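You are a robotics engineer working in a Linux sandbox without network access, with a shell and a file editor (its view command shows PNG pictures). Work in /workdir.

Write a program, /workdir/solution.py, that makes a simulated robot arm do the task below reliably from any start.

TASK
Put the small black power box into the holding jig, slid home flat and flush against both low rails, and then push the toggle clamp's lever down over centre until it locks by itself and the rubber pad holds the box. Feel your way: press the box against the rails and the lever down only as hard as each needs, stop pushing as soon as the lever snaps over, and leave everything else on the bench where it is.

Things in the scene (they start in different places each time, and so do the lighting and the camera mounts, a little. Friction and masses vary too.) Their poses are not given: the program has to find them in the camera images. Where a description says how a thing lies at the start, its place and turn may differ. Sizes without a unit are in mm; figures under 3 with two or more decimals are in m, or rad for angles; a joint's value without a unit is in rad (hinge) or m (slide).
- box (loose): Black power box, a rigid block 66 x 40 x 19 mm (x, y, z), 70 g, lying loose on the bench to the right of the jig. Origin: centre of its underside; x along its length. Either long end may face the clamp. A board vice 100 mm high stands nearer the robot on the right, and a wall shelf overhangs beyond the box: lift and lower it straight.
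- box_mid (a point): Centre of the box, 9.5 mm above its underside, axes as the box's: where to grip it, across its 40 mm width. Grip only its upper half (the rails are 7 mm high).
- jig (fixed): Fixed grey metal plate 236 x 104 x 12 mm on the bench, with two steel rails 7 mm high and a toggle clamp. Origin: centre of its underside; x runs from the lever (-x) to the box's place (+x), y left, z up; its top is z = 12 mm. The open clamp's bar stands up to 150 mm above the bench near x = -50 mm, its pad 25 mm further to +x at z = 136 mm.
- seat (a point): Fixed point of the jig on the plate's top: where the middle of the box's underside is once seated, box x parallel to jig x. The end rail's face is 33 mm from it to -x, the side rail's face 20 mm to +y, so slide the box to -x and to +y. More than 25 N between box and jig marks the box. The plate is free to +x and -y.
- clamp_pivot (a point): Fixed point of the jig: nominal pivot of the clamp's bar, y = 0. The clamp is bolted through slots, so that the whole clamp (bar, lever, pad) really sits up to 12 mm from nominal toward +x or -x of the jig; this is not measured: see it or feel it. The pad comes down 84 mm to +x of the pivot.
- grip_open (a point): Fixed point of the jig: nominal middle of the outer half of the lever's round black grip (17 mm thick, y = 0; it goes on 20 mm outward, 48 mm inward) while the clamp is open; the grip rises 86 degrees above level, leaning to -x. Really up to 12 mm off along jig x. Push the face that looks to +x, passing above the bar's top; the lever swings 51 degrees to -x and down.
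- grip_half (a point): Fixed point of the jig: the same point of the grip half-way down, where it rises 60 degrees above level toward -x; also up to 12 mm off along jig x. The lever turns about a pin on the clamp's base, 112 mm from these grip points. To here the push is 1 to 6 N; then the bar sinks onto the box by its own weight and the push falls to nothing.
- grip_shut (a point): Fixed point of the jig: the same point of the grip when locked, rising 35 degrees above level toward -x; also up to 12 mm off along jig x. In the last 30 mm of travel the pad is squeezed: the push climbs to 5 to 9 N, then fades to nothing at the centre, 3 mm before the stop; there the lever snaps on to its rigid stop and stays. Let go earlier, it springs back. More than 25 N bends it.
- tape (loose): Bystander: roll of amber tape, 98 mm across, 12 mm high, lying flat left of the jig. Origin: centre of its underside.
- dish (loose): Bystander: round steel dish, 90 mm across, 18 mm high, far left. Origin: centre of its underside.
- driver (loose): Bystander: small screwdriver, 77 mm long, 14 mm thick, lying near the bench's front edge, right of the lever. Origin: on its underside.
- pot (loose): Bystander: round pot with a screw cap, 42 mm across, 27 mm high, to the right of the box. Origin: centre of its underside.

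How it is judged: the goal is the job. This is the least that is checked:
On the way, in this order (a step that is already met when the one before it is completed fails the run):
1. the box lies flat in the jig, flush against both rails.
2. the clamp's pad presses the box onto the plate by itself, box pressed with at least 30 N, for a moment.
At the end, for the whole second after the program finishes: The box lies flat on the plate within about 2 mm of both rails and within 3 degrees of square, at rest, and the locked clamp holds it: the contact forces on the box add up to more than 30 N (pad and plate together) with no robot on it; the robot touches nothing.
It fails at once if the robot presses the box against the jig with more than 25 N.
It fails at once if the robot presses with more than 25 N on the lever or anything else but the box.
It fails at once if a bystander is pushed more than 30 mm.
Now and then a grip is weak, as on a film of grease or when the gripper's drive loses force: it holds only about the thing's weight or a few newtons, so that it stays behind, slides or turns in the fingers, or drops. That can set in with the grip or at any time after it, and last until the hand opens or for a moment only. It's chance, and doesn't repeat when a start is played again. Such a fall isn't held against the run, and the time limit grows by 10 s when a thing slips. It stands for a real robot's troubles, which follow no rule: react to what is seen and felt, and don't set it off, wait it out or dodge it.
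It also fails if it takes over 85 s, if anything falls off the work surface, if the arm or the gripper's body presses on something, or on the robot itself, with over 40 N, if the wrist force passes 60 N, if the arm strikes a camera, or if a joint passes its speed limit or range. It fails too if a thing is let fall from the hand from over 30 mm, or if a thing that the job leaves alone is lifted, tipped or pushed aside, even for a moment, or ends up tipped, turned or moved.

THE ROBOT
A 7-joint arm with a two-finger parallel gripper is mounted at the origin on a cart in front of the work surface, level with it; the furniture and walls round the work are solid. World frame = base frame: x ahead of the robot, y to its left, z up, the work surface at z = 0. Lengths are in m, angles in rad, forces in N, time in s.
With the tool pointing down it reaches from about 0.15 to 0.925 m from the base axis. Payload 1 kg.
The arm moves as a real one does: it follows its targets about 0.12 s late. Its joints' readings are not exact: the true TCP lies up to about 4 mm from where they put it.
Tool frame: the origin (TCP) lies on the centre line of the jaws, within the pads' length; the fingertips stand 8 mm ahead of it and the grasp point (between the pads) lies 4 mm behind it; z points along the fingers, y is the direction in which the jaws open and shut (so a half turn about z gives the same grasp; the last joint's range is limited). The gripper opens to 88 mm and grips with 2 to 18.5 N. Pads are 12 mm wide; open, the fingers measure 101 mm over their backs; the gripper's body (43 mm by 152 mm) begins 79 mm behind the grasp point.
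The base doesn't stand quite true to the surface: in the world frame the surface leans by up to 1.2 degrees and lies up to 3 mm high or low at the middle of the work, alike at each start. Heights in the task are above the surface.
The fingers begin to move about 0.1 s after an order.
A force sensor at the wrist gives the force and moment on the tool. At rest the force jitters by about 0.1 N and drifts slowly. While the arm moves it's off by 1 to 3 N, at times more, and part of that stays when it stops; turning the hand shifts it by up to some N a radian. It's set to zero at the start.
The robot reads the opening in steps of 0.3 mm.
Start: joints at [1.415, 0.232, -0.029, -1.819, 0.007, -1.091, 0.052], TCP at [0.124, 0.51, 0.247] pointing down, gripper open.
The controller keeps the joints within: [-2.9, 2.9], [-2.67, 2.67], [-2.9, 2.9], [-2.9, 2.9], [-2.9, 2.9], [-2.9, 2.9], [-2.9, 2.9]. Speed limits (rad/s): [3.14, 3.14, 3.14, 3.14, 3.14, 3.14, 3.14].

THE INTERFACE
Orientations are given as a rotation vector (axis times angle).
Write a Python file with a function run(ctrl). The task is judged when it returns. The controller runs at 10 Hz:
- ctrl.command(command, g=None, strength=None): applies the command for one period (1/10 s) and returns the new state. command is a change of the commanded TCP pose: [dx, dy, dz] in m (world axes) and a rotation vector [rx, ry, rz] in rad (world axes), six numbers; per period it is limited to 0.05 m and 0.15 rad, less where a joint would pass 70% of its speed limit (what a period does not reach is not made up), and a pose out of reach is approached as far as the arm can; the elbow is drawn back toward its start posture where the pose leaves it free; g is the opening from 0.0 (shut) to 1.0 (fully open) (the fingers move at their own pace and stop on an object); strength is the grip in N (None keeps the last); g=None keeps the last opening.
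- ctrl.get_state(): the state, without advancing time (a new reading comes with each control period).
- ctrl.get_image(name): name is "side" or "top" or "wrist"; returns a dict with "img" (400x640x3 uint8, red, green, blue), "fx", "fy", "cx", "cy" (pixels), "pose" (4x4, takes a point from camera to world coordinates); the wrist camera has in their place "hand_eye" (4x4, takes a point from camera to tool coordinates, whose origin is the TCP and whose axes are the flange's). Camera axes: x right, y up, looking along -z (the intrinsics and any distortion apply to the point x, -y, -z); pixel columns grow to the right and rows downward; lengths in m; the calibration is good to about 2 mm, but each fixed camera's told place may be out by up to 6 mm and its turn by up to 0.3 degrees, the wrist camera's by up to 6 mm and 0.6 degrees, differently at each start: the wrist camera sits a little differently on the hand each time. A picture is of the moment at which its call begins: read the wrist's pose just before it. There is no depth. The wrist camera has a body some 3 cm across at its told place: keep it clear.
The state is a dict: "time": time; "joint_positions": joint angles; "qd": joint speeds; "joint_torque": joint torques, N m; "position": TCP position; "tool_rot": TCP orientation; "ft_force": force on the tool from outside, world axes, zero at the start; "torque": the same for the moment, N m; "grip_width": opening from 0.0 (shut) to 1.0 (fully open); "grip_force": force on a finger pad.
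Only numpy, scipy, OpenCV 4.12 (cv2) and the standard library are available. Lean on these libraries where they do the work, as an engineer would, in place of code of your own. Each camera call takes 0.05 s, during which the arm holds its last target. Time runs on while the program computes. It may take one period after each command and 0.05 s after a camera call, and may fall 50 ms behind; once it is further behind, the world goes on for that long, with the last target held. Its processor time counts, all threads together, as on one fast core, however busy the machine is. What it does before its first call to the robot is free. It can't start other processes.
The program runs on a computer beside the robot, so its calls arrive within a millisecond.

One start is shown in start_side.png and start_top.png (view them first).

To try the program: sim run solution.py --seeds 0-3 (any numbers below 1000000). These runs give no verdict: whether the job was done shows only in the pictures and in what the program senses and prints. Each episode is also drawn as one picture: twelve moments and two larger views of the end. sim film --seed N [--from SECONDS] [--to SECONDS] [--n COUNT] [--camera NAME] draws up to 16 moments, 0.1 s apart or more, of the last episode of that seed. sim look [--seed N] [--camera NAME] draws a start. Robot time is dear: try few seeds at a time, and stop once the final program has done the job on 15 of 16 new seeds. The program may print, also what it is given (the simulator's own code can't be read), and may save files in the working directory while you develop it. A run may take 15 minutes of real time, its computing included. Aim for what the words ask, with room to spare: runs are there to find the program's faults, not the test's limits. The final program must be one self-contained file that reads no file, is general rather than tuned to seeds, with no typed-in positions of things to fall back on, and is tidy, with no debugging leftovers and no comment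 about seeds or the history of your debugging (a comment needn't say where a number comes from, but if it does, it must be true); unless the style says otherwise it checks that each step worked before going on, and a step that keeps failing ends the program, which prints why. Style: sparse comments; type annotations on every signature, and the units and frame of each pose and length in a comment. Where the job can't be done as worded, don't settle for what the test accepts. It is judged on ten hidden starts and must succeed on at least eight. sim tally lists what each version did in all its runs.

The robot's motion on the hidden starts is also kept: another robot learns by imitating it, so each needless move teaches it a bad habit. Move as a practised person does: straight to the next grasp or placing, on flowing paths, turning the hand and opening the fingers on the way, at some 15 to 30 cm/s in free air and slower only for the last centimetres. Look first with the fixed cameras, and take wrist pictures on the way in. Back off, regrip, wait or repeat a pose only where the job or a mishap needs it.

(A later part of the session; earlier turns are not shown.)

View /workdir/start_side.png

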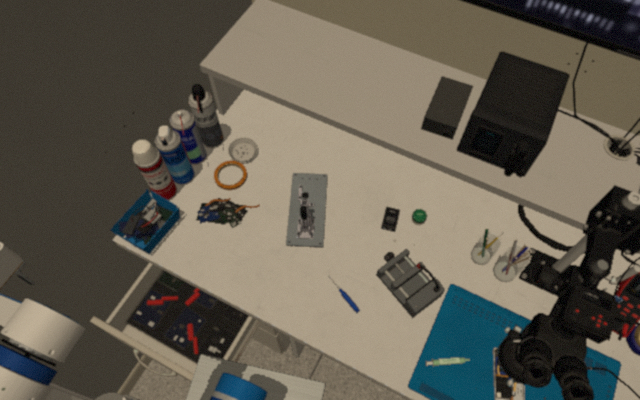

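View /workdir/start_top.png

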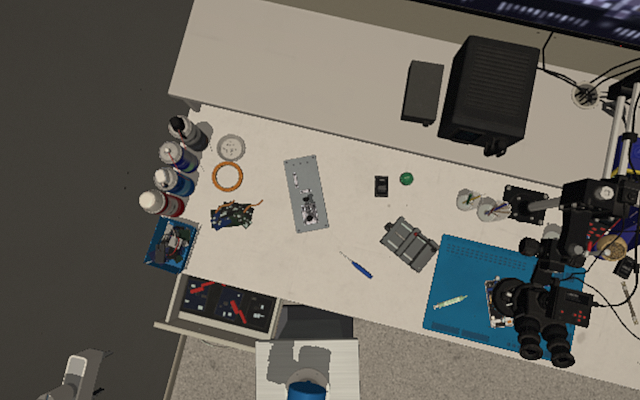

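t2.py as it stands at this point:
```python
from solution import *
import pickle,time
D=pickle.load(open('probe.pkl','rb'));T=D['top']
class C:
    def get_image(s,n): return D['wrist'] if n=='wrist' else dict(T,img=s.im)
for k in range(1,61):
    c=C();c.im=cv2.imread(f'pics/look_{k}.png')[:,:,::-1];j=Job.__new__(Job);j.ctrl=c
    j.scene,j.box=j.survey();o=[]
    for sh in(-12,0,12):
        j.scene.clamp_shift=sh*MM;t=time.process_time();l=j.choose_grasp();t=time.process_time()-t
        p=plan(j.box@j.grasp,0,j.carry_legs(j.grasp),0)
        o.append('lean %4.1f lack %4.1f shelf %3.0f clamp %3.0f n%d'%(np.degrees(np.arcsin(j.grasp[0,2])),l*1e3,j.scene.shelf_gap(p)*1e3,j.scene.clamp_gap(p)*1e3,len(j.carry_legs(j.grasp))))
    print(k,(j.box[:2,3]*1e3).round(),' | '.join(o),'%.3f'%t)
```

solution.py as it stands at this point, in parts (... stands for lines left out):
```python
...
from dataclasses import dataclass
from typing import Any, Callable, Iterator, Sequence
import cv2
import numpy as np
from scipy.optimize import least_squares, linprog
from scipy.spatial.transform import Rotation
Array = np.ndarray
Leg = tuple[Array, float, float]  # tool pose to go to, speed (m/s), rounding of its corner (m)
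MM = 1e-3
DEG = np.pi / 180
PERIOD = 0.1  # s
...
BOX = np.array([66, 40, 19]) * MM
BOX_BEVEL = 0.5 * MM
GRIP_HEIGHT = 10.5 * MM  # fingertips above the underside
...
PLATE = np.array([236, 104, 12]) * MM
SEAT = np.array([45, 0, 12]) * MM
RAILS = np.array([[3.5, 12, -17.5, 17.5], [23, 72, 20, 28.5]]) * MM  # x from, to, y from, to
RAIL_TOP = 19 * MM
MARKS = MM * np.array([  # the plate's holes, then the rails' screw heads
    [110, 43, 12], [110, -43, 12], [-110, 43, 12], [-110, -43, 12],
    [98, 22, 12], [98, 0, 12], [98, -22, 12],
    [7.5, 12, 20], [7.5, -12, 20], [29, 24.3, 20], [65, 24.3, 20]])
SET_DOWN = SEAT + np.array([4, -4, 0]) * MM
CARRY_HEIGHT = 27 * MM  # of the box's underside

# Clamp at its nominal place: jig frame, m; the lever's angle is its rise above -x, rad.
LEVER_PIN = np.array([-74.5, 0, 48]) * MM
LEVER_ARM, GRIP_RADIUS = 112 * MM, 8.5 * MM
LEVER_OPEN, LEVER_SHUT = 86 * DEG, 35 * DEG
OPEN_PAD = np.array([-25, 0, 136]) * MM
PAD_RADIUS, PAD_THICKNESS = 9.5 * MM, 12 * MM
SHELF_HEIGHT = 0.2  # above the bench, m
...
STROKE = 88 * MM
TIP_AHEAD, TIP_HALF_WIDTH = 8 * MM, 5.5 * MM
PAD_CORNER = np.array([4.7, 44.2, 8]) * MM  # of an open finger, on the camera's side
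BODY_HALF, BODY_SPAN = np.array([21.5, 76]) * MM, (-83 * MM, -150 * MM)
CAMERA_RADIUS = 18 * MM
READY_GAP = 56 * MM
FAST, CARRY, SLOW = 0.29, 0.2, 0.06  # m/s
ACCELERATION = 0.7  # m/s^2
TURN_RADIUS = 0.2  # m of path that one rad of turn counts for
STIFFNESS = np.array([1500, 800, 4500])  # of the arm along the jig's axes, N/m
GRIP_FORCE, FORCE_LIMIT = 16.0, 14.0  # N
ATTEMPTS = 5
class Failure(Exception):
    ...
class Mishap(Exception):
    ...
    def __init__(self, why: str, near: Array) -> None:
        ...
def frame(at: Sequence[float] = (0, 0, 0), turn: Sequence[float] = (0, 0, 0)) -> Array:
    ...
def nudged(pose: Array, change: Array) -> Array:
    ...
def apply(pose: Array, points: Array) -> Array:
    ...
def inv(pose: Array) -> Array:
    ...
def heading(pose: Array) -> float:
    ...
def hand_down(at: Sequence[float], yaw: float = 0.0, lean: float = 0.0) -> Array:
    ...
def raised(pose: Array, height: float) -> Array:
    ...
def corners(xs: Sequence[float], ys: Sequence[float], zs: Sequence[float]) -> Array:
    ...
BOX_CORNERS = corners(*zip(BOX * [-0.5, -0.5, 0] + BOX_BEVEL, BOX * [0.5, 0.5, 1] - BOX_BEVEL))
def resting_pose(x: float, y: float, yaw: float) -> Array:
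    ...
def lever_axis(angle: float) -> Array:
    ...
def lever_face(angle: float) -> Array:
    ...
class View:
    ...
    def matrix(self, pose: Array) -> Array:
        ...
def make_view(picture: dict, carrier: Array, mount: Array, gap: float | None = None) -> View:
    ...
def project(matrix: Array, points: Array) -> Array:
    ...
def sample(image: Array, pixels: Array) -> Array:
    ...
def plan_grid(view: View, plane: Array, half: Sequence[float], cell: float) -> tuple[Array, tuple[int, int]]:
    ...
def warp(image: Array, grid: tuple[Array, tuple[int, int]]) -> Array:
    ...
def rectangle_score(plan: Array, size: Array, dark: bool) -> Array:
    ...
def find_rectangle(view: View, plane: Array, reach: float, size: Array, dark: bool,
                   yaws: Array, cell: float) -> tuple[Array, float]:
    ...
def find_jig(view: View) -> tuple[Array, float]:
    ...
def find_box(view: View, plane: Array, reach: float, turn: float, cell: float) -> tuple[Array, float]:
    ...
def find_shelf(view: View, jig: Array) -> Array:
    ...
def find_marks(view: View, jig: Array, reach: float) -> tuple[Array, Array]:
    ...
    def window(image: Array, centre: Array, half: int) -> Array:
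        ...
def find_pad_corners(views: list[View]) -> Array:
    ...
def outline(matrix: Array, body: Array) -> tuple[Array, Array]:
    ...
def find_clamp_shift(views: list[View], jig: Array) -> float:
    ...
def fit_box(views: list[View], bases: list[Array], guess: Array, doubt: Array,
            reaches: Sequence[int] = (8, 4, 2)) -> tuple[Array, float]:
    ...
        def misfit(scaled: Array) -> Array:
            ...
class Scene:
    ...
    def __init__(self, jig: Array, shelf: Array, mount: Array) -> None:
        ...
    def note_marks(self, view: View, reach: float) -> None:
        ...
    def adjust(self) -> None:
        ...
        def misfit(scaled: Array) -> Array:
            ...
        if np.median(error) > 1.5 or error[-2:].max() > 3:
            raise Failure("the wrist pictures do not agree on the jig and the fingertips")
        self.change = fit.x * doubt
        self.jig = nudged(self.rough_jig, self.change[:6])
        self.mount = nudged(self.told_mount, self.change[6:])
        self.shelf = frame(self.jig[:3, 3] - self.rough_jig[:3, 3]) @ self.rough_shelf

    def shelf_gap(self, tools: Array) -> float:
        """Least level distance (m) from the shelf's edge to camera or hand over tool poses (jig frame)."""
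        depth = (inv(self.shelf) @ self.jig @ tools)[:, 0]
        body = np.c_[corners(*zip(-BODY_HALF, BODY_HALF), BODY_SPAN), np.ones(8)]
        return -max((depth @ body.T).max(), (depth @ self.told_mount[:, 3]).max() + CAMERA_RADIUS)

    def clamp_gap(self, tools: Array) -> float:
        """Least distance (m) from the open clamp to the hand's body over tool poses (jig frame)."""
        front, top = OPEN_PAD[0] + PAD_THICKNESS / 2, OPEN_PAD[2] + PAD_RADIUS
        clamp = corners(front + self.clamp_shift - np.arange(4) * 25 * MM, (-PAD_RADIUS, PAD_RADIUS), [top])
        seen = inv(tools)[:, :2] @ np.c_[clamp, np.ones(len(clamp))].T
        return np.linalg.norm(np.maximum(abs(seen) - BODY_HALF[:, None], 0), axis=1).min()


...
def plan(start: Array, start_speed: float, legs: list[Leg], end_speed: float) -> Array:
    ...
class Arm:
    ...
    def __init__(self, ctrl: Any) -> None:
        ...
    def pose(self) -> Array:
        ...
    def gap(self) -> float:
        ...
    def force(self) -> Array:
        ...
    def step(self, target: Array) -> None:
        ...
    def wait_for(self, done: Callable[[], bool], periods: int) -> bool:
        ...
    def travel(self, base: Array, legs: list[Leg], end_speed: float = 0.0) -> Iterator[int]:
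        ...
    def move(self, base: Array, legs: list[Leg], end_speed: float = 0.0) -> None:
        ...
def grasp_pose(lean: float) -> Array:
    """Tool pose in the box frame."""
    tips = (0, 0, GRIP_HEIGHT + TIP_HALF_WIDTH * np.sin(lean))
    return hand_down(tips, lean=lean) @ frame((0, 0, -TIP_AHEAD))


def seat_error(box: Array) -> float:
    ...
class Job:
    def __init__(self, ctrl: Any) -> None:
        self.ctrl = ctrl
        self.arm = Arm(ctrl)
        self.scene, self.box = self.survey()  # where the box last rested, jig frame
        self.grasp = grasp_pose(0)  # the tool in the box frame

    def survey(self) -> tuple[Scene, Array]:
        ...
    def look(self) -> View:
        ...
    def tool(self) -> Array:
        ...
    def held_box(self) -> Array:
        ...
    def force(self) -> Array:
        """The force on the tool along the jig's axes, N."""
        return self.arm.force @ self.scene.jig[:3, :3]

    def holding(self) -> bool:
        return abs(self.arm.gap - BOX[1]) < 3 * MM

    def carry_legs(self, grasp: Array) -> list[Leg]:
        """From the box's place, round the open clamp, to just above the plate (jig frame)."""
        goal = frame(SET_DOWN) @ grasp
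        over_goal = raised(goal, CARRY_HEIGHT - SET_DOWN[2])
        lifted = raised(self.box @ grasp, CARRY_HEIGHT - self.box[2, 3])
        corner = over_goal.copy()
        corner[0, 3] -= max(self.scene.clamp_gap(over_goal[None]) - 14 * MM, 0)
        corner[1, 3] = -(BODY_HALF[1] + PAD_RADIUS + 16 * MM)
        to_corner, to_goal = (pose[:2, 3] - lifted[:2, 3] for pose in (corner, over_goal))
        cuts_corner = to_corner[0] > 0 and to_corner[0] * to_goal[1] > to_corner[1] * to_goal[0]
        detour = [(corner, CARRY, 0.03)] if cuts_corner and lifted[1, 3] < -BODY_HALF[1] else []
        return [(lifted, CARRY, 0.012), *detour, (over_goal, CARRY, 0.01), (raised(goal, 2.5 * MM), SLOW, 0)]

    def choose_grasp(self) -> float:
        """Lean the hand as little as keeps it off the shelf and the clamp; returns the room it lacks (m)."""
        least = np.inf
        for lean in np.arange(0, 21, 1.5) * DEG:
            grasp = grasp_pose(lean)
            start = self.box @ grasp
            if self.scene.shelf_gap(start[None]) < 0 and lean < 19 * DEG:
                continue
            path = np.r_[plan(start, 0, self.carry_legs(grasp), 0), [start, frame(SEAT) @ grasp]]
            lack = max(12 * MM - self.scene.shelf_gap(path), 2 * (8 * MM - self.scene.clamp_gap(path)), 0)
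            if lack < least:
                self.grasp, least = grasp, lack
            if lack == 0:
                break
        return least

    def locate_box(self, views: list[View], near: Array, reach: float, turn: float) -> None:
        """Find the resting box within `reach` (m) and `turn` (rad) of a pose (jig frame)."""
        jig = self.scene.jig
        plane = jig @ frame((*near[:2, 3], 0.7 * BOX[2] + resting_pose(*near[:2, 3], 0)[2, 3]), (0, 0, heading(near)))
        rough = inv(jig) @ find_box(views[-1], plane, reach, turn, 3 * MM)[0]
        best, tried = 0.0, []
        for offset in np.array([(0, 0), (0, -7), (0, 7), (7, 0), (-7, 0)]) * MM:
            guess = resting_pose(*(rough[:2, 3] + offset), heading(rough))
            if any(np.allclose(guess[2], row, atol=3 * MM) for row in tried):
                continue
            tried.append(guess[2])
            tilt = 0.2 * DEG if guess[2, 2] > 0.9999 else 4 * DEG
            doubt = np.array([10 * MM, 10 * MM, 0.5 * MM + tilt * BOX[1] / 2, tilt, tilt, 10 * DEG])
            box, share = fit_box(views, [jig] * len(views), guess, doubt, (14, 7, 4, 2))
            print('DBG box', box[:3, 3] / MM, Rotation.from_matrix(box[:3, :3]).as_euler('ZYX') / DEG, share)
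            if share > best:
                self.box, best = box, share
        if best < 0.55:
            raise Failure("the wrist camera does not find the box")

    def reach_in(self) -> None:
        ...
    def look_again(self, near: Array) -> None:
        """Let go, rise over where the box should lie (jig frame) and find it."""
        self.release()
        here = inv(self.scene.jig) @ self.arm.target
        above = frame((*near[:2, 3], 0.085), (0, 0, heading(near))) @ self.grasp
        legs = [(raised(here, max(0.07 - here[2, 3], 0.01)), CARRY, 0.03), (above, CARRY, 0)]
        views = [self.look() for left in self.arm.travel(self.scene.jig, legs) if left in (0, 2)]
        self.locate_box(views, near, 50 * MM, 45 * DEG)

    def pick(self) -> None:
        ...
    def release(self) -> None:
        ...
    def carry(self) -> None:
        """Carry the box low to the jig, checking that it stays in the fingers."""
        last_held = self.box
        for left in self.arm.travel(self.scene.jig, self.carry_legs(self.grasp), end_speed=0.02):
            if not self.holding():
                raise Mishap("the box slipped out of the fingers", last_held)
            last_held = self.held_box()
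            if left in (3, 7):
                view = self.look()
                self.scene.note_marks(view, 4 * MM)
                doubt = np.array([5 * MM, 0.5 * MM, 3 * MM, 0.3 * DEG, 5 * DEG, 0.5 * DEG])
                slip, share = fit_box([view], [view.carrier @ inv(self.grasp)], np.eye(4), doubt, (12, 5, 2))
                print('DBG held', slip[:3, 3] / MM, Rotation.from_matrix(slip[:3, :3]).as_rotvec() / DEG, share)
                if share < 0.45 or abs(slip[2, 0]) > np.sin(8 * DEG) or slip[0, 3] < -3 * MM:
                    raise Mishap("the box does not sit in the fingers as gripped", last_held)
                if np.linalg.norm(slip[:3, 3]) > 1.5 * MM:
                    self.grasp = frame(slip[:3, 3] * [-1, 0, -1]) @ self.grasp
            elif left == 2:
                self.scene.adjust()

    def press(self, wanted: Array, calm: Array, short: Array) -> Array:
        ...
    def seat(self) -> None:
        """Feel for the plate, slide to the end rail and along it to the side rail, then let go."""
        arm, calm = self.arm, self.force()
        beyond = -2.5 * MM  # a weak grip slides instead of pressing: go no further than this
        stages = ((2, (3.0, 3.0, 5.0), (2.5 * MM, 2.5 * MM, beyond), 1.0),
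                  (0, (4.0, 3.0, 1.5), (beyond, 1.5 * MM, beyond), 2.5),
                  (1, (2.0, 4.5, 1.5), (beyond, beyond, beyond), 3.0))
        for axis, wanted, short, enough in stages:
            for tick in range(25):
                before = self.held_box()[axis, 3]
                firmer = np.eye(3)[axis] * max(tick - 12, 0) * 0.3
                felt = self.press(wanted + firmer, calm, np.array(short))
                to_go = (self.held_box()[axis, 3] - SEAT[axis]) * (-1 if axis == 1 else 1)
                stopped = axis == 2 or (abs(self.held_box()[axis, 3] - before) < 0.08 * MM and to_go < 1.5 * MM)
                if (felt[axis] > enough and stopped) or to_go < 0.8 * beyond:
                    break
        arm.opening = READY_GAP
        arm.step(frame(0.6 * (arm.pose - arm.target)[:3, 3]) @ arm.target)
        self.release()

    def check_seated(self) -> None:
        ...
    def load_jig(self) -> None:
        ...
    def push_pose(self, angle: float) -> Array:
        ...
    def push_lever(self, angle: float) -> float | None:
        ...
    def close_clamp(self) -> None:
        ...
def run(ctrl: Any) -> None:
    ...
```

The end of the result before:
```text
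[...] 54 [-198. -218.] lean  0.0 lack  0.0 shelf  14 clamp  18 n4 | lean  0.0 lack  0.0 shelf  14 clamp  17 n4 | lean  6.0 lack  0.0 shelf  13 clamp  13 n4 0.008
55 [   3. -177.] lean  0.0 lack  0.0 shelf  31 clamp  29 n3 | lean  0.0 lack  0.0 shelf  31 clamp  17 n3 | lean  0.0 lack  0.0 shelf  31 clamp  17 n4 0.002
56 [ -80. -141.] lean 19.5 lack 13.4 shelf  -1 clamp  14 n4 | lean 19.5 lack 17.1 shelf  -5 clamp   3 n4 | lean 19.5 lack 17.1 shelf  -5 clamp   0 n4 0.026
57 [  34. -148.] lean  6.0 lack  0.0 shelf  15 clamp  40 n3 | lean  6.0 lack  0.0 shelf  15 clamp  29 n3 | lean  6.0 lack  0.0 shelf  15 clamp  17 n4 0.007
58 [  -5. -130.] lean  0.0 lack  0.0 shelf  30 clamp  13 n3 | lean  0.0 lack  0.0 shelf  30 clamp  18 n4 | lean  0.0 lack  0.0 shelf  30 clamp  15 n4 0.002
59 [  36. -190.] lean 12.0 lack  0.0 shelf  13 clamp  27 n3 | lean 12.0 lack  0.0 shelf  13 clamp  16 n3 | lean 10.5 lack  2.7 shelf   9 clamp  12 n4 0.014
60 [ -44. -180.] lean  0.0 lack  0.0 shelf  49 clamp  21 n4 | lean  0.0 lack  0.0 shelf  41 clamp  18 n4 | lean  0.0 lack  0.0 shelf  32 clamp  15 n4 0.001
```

```bash
cd /workdir; python3 - <<'E'
s=open('solution.py').read()
def rep(a,b):
    global s
    assert s.count(a)==1,a
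    s=s.replace(a,b)
def between(a,b,new):
    global s
    i=s.index(a);j=s.index(b,i);s=s[:i]+new+s[j:]
rep("CARRY_HEIGHT = 27 * MM  # of the box's underside","LOW_CARRY, HIGH_CARRY = 27 * MM, 85 * MM  # the box's underside; at the second the camera is over the shelf")
between("    def shelf_gap(","    def clamp_gap(",'''    def shelf_gap(self, tools: Array) -> float:
        """Least distance (m) from the shelf to the camera or the hand's body over tool poses (jig frame)."""
        parts = np.c_[np.r_[corners(*zip(-BODY_HALF, BODY_HALF), BODY_SPAN), [self.told_mount[:3, 3]]], np.ones(9)]
        seen = inv(self.shelf) @ self.jig @ tools @ parts.T
        return (np.maximum(-seen[:, 0], seen[:, 2]) - np.r_[np.zeros(8), CAMERA_RADIUS]).min()

''')
between("    def carry_legs(","        corner = over_goal",'''    def carry_legs(self, grasp: Array, height: float) -> list[Leg]:
        """From the box's place up to `height` (m), round the open clamp, to just over the plate (jig frame)."""
        goal = frame(SET_DOWN) @ grasp
        over_goal = raised(goal, height - SET_DOWN[2])
        lifted = raised(self.box @ grasp, height - self.box[2, 3])
''')
rep("""        return [(lifted, CARRY, 0.012), *detour, (over_goal, CARRY, 0.01), (raised(goal, 2.5 * MM), SLOW, 0)]
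""","""        return [(lifted, CARRY, 0.4 * height), *detour, (over_goal, CARRY, 0.35 * height),
                (raised(goal, 6 * MM), CARRY, 0), (raised(goal, 2.5 * MM), SLOW, 0)]
""")
between("    def choose_grasp(","    def locate_box(",'''    def choose_grasp(self) -> float:
        """Lean and lift the hand as little as clears the shelf and the clamp; returns the room lacking (m)."""
        def lack(tools: Array) -> float:
            return max(12 * MM - self.scene.shelf_gap(tools), 2 * (8 * MM - self.scene.clamp_gap(tools)), 0)

        least = np.inf
        for height, penalty in ((LOW_CARRY, 0), (HIGH_CARRY, 2 * MM)):
            for lean in np.arange(0, 20, 1.5) * DEG:
                grasp = grasp_pose(lean)
                ends = np.array([raised(box @ grasp, up) for box in (self.box, frame(SEAT)) for up in (0, 0.03)])
                cost = lack(ends) + penalty
                if cost < least:
                    cost = max(cost, lack(plan(ends[0], 0, self.carry_legs(grasp, height), 0)) + penalty)
                if cost < least:
                    self.grasp, self.carry_height, least = grasp, height, cost
        return least

''')
rep("""in the box frame

    def survey""","""in the box frame
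        self.carry_height = LOW_CARRY

    def survey""")
rep("self.arm.travel(self.scene.jig, self.carry_legs(self.grasp), end_speed=0.02)","self.arm.travel(self.scene.jig, self.carry_legs(self.grasp, self.carry_height), 0.015)")
rep("""        self.release()
        here = inv(self.scene.jig) @ self.arm.target
""","""        calm = self.force()
        while self.holding() and self.held_box()[2, 3] > 20 * MM and (self.force() - calm)[2] < 3:
            self.arm.step(raised(self.arm.target, -3 * MM))
        self.release()
        here = inv(self.scene.jig) @ self.arm.target
""")
open('solution.py','w').write(s)
E
sed -i 's/j.carry_legs(j.grasp)/j.carry_legs(j.grasp,j.carry_height)/g; s/len(j.carry_legs(j.grasp,j.carry_height))/j.carry_height*1e3/' t2.py; python3 t2.py | grep n85; ./go 0,28
```

```text
3 [-132. -149.] lean  3.0 lack  0.0 shelf  13 clamp  15 n27 | lean  6.0 lack  0.0 shelf  13 clamp  14 n27 | lean  3.0 lack  2.0 shelf  13 clamp  15 n85 0.038
9 [-103. -228.] lean 12.0 lack  0.0 shelf  13 clamp  18 n27 | lean  6.0 lack  2.0 shelf  15 clamp  19 n85 | lean  6.0 lack  2.0 shelf  14 clamp  15 n85 0.054
20 [ -21. -213.] lean  3.0 lack  0.0 shelf  15 clamp  20 n27 | lean  4.5 lack  0.0 shelf  13 clamp  18 n27 | lean  3.0 lack  2.0 shelf  15 clamp  18 n85 0.037
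22 [  -9. -219.] lean  4.5 lack  0.0 shelf  12 clamp  22 n27 | lean  9.0 lack  0.0 shelf  13 clamp  16 n27 | lean  4.5 lack  2.0 shelf  12 clamp  17 n85 0.034
24 [ -42. -188.] lean  4.5 lack  0.0 shelf  13 clamp  20 n27 | lean  6.0 lack  0.0 shelf  13 clamp  16 n27 | lean  4.5 lack  2.0 shelf  13 clamp  16 n85 0.026
26 [ -85. -188.] lean  1.5 lack  0.0 shelf  13 clamp  19 n27 | lean  7.5 lack  0.0 shelf  12 clamp  17 n27 | lean  1.5 lack  2.0 shelf  13 clamp  16 n85 0.032
35 [-158. -121.] lean  0.0 lack  0.0 shelf  14 clamp  15 n27 | lean  7.5 lack  0.0 shelf  13 clamp  13 n27 | lean  0.0 lack  2.0 shelf  16 clamp  13 n85 0.024
46 [ -50. -124.] lean  6.0 lack  0.0 shelf  13 clamp  15 n27 | lean 13.5 lack  0.0 shelf  13 clamp  14 n27 | lean  6.0 lack  2.0 shelf  13 clamp  14 n85 0.029
50 [ -92. -329.] lean 13.5 lack  0.0 shelf  14 clamp  16 n27 | lean 13.5 lack  0.0 shelf  14 clamp  15 n27 | lean 10.5 lack  7.0 shelf   7 clamp  12 n85 0.026
53 [-171. -153.] lean 16.5 lack  2.0 shelf  13 clamp  15 n85 | lean 16.5 lack  9.9 shelf   4 clamp  10 n85 | lean 16.5 lack 18.0 shelf  -4 clamp   0 n85 0.045
56 [ -80. -141.] lean 15.0 lack  2.0 shelf  15 clamp  18 n85 | lean 15.0 lack  2.0 shelf  15 clamp  13 n85 | lean 12.0 lack 10.0 shelf   4 clamp   8 n85 0.038
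seed 0: ran (18.85 s)
  peaks (forces smoothed over 0.04 s; joint_speed as a share of its limit): {'wrist_N': 7.05, 'joint_speed': 0.22}
  printed:
    DBG 8 [5, 11, 11, 10, 10, 10, 10, 8] [-2.31  2.15 -2.62] [-0.58  0.18  0.63] [-5.72  5.15 -2.97] [-0.34 -0.73  0.45] clamp -0.001
    DBG box [  76.74 -214.55    0.31] [30.79 -0.01 -0.01] 0.9925925925925926
    DBG lean 0.0 0.031245222114906816
    DBG held [1.15 0.87 0.56] [-0.01 -2.44  0.67] 0.9661016949152542
    DBG held [0.02 0.88 0.07] [-0.01 -2.5   0.69] 0.9661016949152542
    DBG press [ 4.84 -4.09  5.65] [0.58 0.02 0.63]
    DBG press [ 3.52 -3.2   3.21] [0.13 0.   0.54]
    DBG press [ 2.51 -2.65  1.69] [ 0.39 -0.03  0.47]
    DBG press [ 2.35 -2.61  1.44] [0.01 0.45 2.79]
    DBG press [ 2.35 -2.59  1.44] [0.31 0.58 2.59]
    DBG press [ 1.48 -2.09  1.43] [0.8  0.33 2.24]
    DBG press [ 0.97 -1.71  1.69] [2.82 0.73 0.91]
    DBG press [ 0.84 -1.72  2.11] [ 4.45  0.9  -0.05]
    DBG press [ 0.76 -1.73  2.33] [ 5.6   1.27 -0.02]
    DBG press [ 0.81 -1.45  2.25] [5.19 1.5  0.62]
    DBG press [ 0.87 -0.55  1.92] [5.18 1.92 1.49]
    DBG press [ 0.85 -0.51  1.92] [4.04 3.12 1.33]
    DBG seated [0.4  0.14 0.3 ] -0.2846132722521666 0.9404761904761905 0.4995177925343
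    DBG lever 87.8 91.4 0.8 [0.76 0.28 0.05]
    DBG lever 85.2 88.6 1.5 [ 1.42 -0.07  0.45]
    DBG lever 82.2 86.0 2.4 [ 2.48  0.27 -0.19]
    DBG lever 79.0 83.2 2.1 [2.02 0.05 0.68]
    DBG lever 75.8 80.0 1.7 [1.6  0.86 0.65]
    DBG lever 72.6 76.7 2.8 [2.59 0.44 0.97]
    DBG lever 69.4 73.6 3.5 [3.52 0.2  0.63]
    DBG lever 66.2 70.5 4.7 [4.74 0.05 0.9 ]
    DBG lever 63.0 67.5 4.3 [ 4.53 -0.76  0.56]
    DBG lever 59.8 64.1 4.8 [ 5.2  -0.22  0.5 ]
    DBG lever 56.6 60.2 2.8 [ 3.44 -0.09 -0.1 ]
    DBG lever 53.4 56.3 1.4 [ 1.75 -0.74  0.04]
    DBG lever 50.7 53.0 0.5 [0.56 0.08 0.06]
    DBG lever 48.5 50.7 2.2 [ 1.74 -0.75  1.3 ]
    DBG lever 46.8 49.5 4.0 [ 3.07 -0.92  2.55]
    DBG lever 45.3 48.2 5.0 [ 3.92 -1.03  3.19]
    DBG lever 44.2 46.9 6.7 [ 4.53 -1.21  4.99]
    DBG lever 43.1 45.7 7.7 [ 5.19 -1.56  5.63]
    DBG lever 42.2 44.5 8.1 [ 5.4  -1.28  6.06]
    DBG lever 41.4 43.7 8.2 [ 5.89 -1.39  5.74]
    DBG lever 40.7 42.8 7.8 [ 5.64 -1.4   5.5 ]
    DBG lever 40.0 41.9 7.2 [ 5.33 -1.27  4.95]
    DBG lever 39.4 40.9 6.8 [ 5.77 -1.14  4.13]
    DBG lever 38.8 39.9 5.0 [ 5.36 -0.61  2.08]
    DBG lever 38.2 38.9 3.6 [ 4.96 -0.55  0.69]
    DBG lever 37.6 37.8 2.5 [ 3.31 -0.02  0.58]
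    DBG lever 37.0 36.3 1.1 [1.14 0.13 0.57]
    DBG lever 36.4 35.9 1.0 [ 1.2  -0.27  0.38]
    DBG followed 0.24861750849762124
    done: the box is seated and the clamp is locked
    T 13.4
    POST box [0.43 0.07 0.16] -0.391686115098287 0.6774193548387096
    POST tip height at touch 2.018233337513607
    rec 195473
seed 28: ran (18.8 s)
  peaks (forces smoothed over 0.04 s; joint_speed as a share of its limit): {'wrist_N': 10.73, 'joint_speed': 0.22}
  printed:
    DBG 7 [4, 6, 10, 10, 10, 10, 8] [ 5.03 -1.91 -3.34] [-0.54  0.02  0.17] [-0.51 -0.7  -0.97] [-0.61 -0.39  0.74] clamp -0.014
    DBG box [ 145.88 -114.07   -0.  ] [10.07  0.02  0.01] 0.8561151079136691
    DBG lean 19.5 0.010991842217775789
    DBG held [1.61 0.73 0.6 ] [-0.16 -3.68  0.57] 0.9838709677419355
    DBG held [0.24 0.7  0.54] [-0.18 -4.7   0.5 ] 0.9841269841269841
    DBG press [ 4.71 -5.31  5.58] [ 0.63 -0.2   0.15]
    DBG press [ 3.75 -3.68  3.54] [0.56 0.03 0.36]
    DBG press [ 3.22 -2.36  2.89] [0.19 0.08 0.1 ]
    DBG press [ 2.4  -1.32  2.05] [ 0.25 -0.06  0.01]
    DBG press [ 2.55 -1.11  1.66] [-0.32  0.04  3.48]
    DBG press [ 2.85 -1.14  1.66] [ 0.73 -0.35  3.07]
    DBG press [ 1.99 -1.53  1.67] [ 0.73 -0.18  3.02]
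    DBG press [ 0.88 -1.9   1.78] [ 3.   -0.23  1.  ]
    DBG press [ 0.71 -1.92  2.25] [ 4.68 -0.34  0.06]
    DBG press [ 0.64 -1.93  2.49] [ 5.48 -0.09 -0.02]
    DBG press [ 0.69 -1.93  2.34] [4.96 0.56 0.18]
    DBG press [ 0.73 -1.9   2.15] [5.51 1.38 0.87]
    DBG press [ 0.73 -0.79  2.09] [4.42 1.01 0.62]
    DBG press [ 0.86 -0.41  1.68] [1.63 3.46 5.  ]
    DBG press [ 0.84 -0.42  1.64] [-1.35  5.06  7.76]
    DBG seated [0.03 0.84 0.09] -0.3341995929041708 0.6744186046511628 1.035827000308274
    DBG lever 87.8 91.6 -0.3 [-0.28 -0.39  0.24]
    DBG lever 85.2 88.5 -0.5 [-0.61 -0.22  1.25]
    DBG lever 82.2 85.7 -0.3 [-0.37 -0.22  0.56]
    DBG lever 79.0 82.9 1.5 [ 1.53 -0.36  0.15]
    DBG lever 75.8 79.9 1.1 [ 0.73 -0.36  1.42]
    DBG lever 72.6 76.7 1.2 [ 0.83 -1.38  1.4 ]
    DBG lever 69.4 73.6 1.6 [ 0.93 -1.59  1.99]
    DBG lever 66.2 70.5 2.6 [ 1.49 -1.28  3.01]
    DBG lever 63.0 67.5 3.6 [ 2.1  -1.98  3.91]
    DBG lever 59.8 64.5 4.5 [ 2.22 -2.24  5.18]
    DBG lever 56.6 61.0 4.3 [ 1.71 -1.62  5.21]
    DBG lever 53.4 57.0 2.5 [ 0.57 -1.25  3.48]
    DBG lever 50.7 52.8 0.4 [-0.08 -0.14  0.68]
    DBG lever 48.5 50.0 0.5 [-0.37 -0.5   1.2 ]
    DBG lever 46.8 48.4 1.9 [ 0.71 -0.64  2.05]
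    DBG lever 45.3 47.5 3.1 [ 1.51 -0.61  2.89]
    DBG lever 44.2 46.5 4.9 [ 2.36 -0.67  4.5 ]
    DBG lever 43.1 45.5 6.3 [ 2.94 -0.98  5.92]
    DBG lever 42.2 44.5 6.9 [ 2.81 -1.    6.83]
    DBG lever 41.4 43.7 7.6 [ 3.35 -1.33  7.18]
    DBG lever 40.7 42.9 7.6 [ 3.5  -1.71  7.08]
    DBG lever 40.0 42.1 7.7 [ 3.43 -1.76  7.11]
    DBG lever 39.4 41.6 7.6 [ 3.69 -1.68  6.79]
    DBG lever 38.8 40.9 7.5 [ 3.69 -1.63  6.71]
    DBG lever 38.2 40.1 7.1 [ 3.47 -1.49  6.3 ]
    DBG lever 37.6 39.4 6.4 [ 2.88 -1.83  5.83]
    DBG lever 37.0 38.5 5.6 [ 3.18 -1.44  4.65]
    DBG lever 36.4 37.4 4.2 [ 3.51 -0.85  2.62]
    DBG lever 35.8 36.4 2.3 [ 2.65 -0.48  0.97]
    DBG lever 35.2 35.0 0.2 [-0.19 -0.26  0.41]
    DBG followed 0.6661820067172015
    done: the box is seated and the clamp is locked
    T 13.35
    POST box [-0.36 -0.31  0.18] -0.0611486607310837 0.578125
    POST tip height at touch 2.3988324533673335
    rec 335870
seed 0 drawn, picture: /workdir/pics/film_6_0.png
seed 28 drawn, picture: /workdir/pics/film_6_28.png
2 run
```

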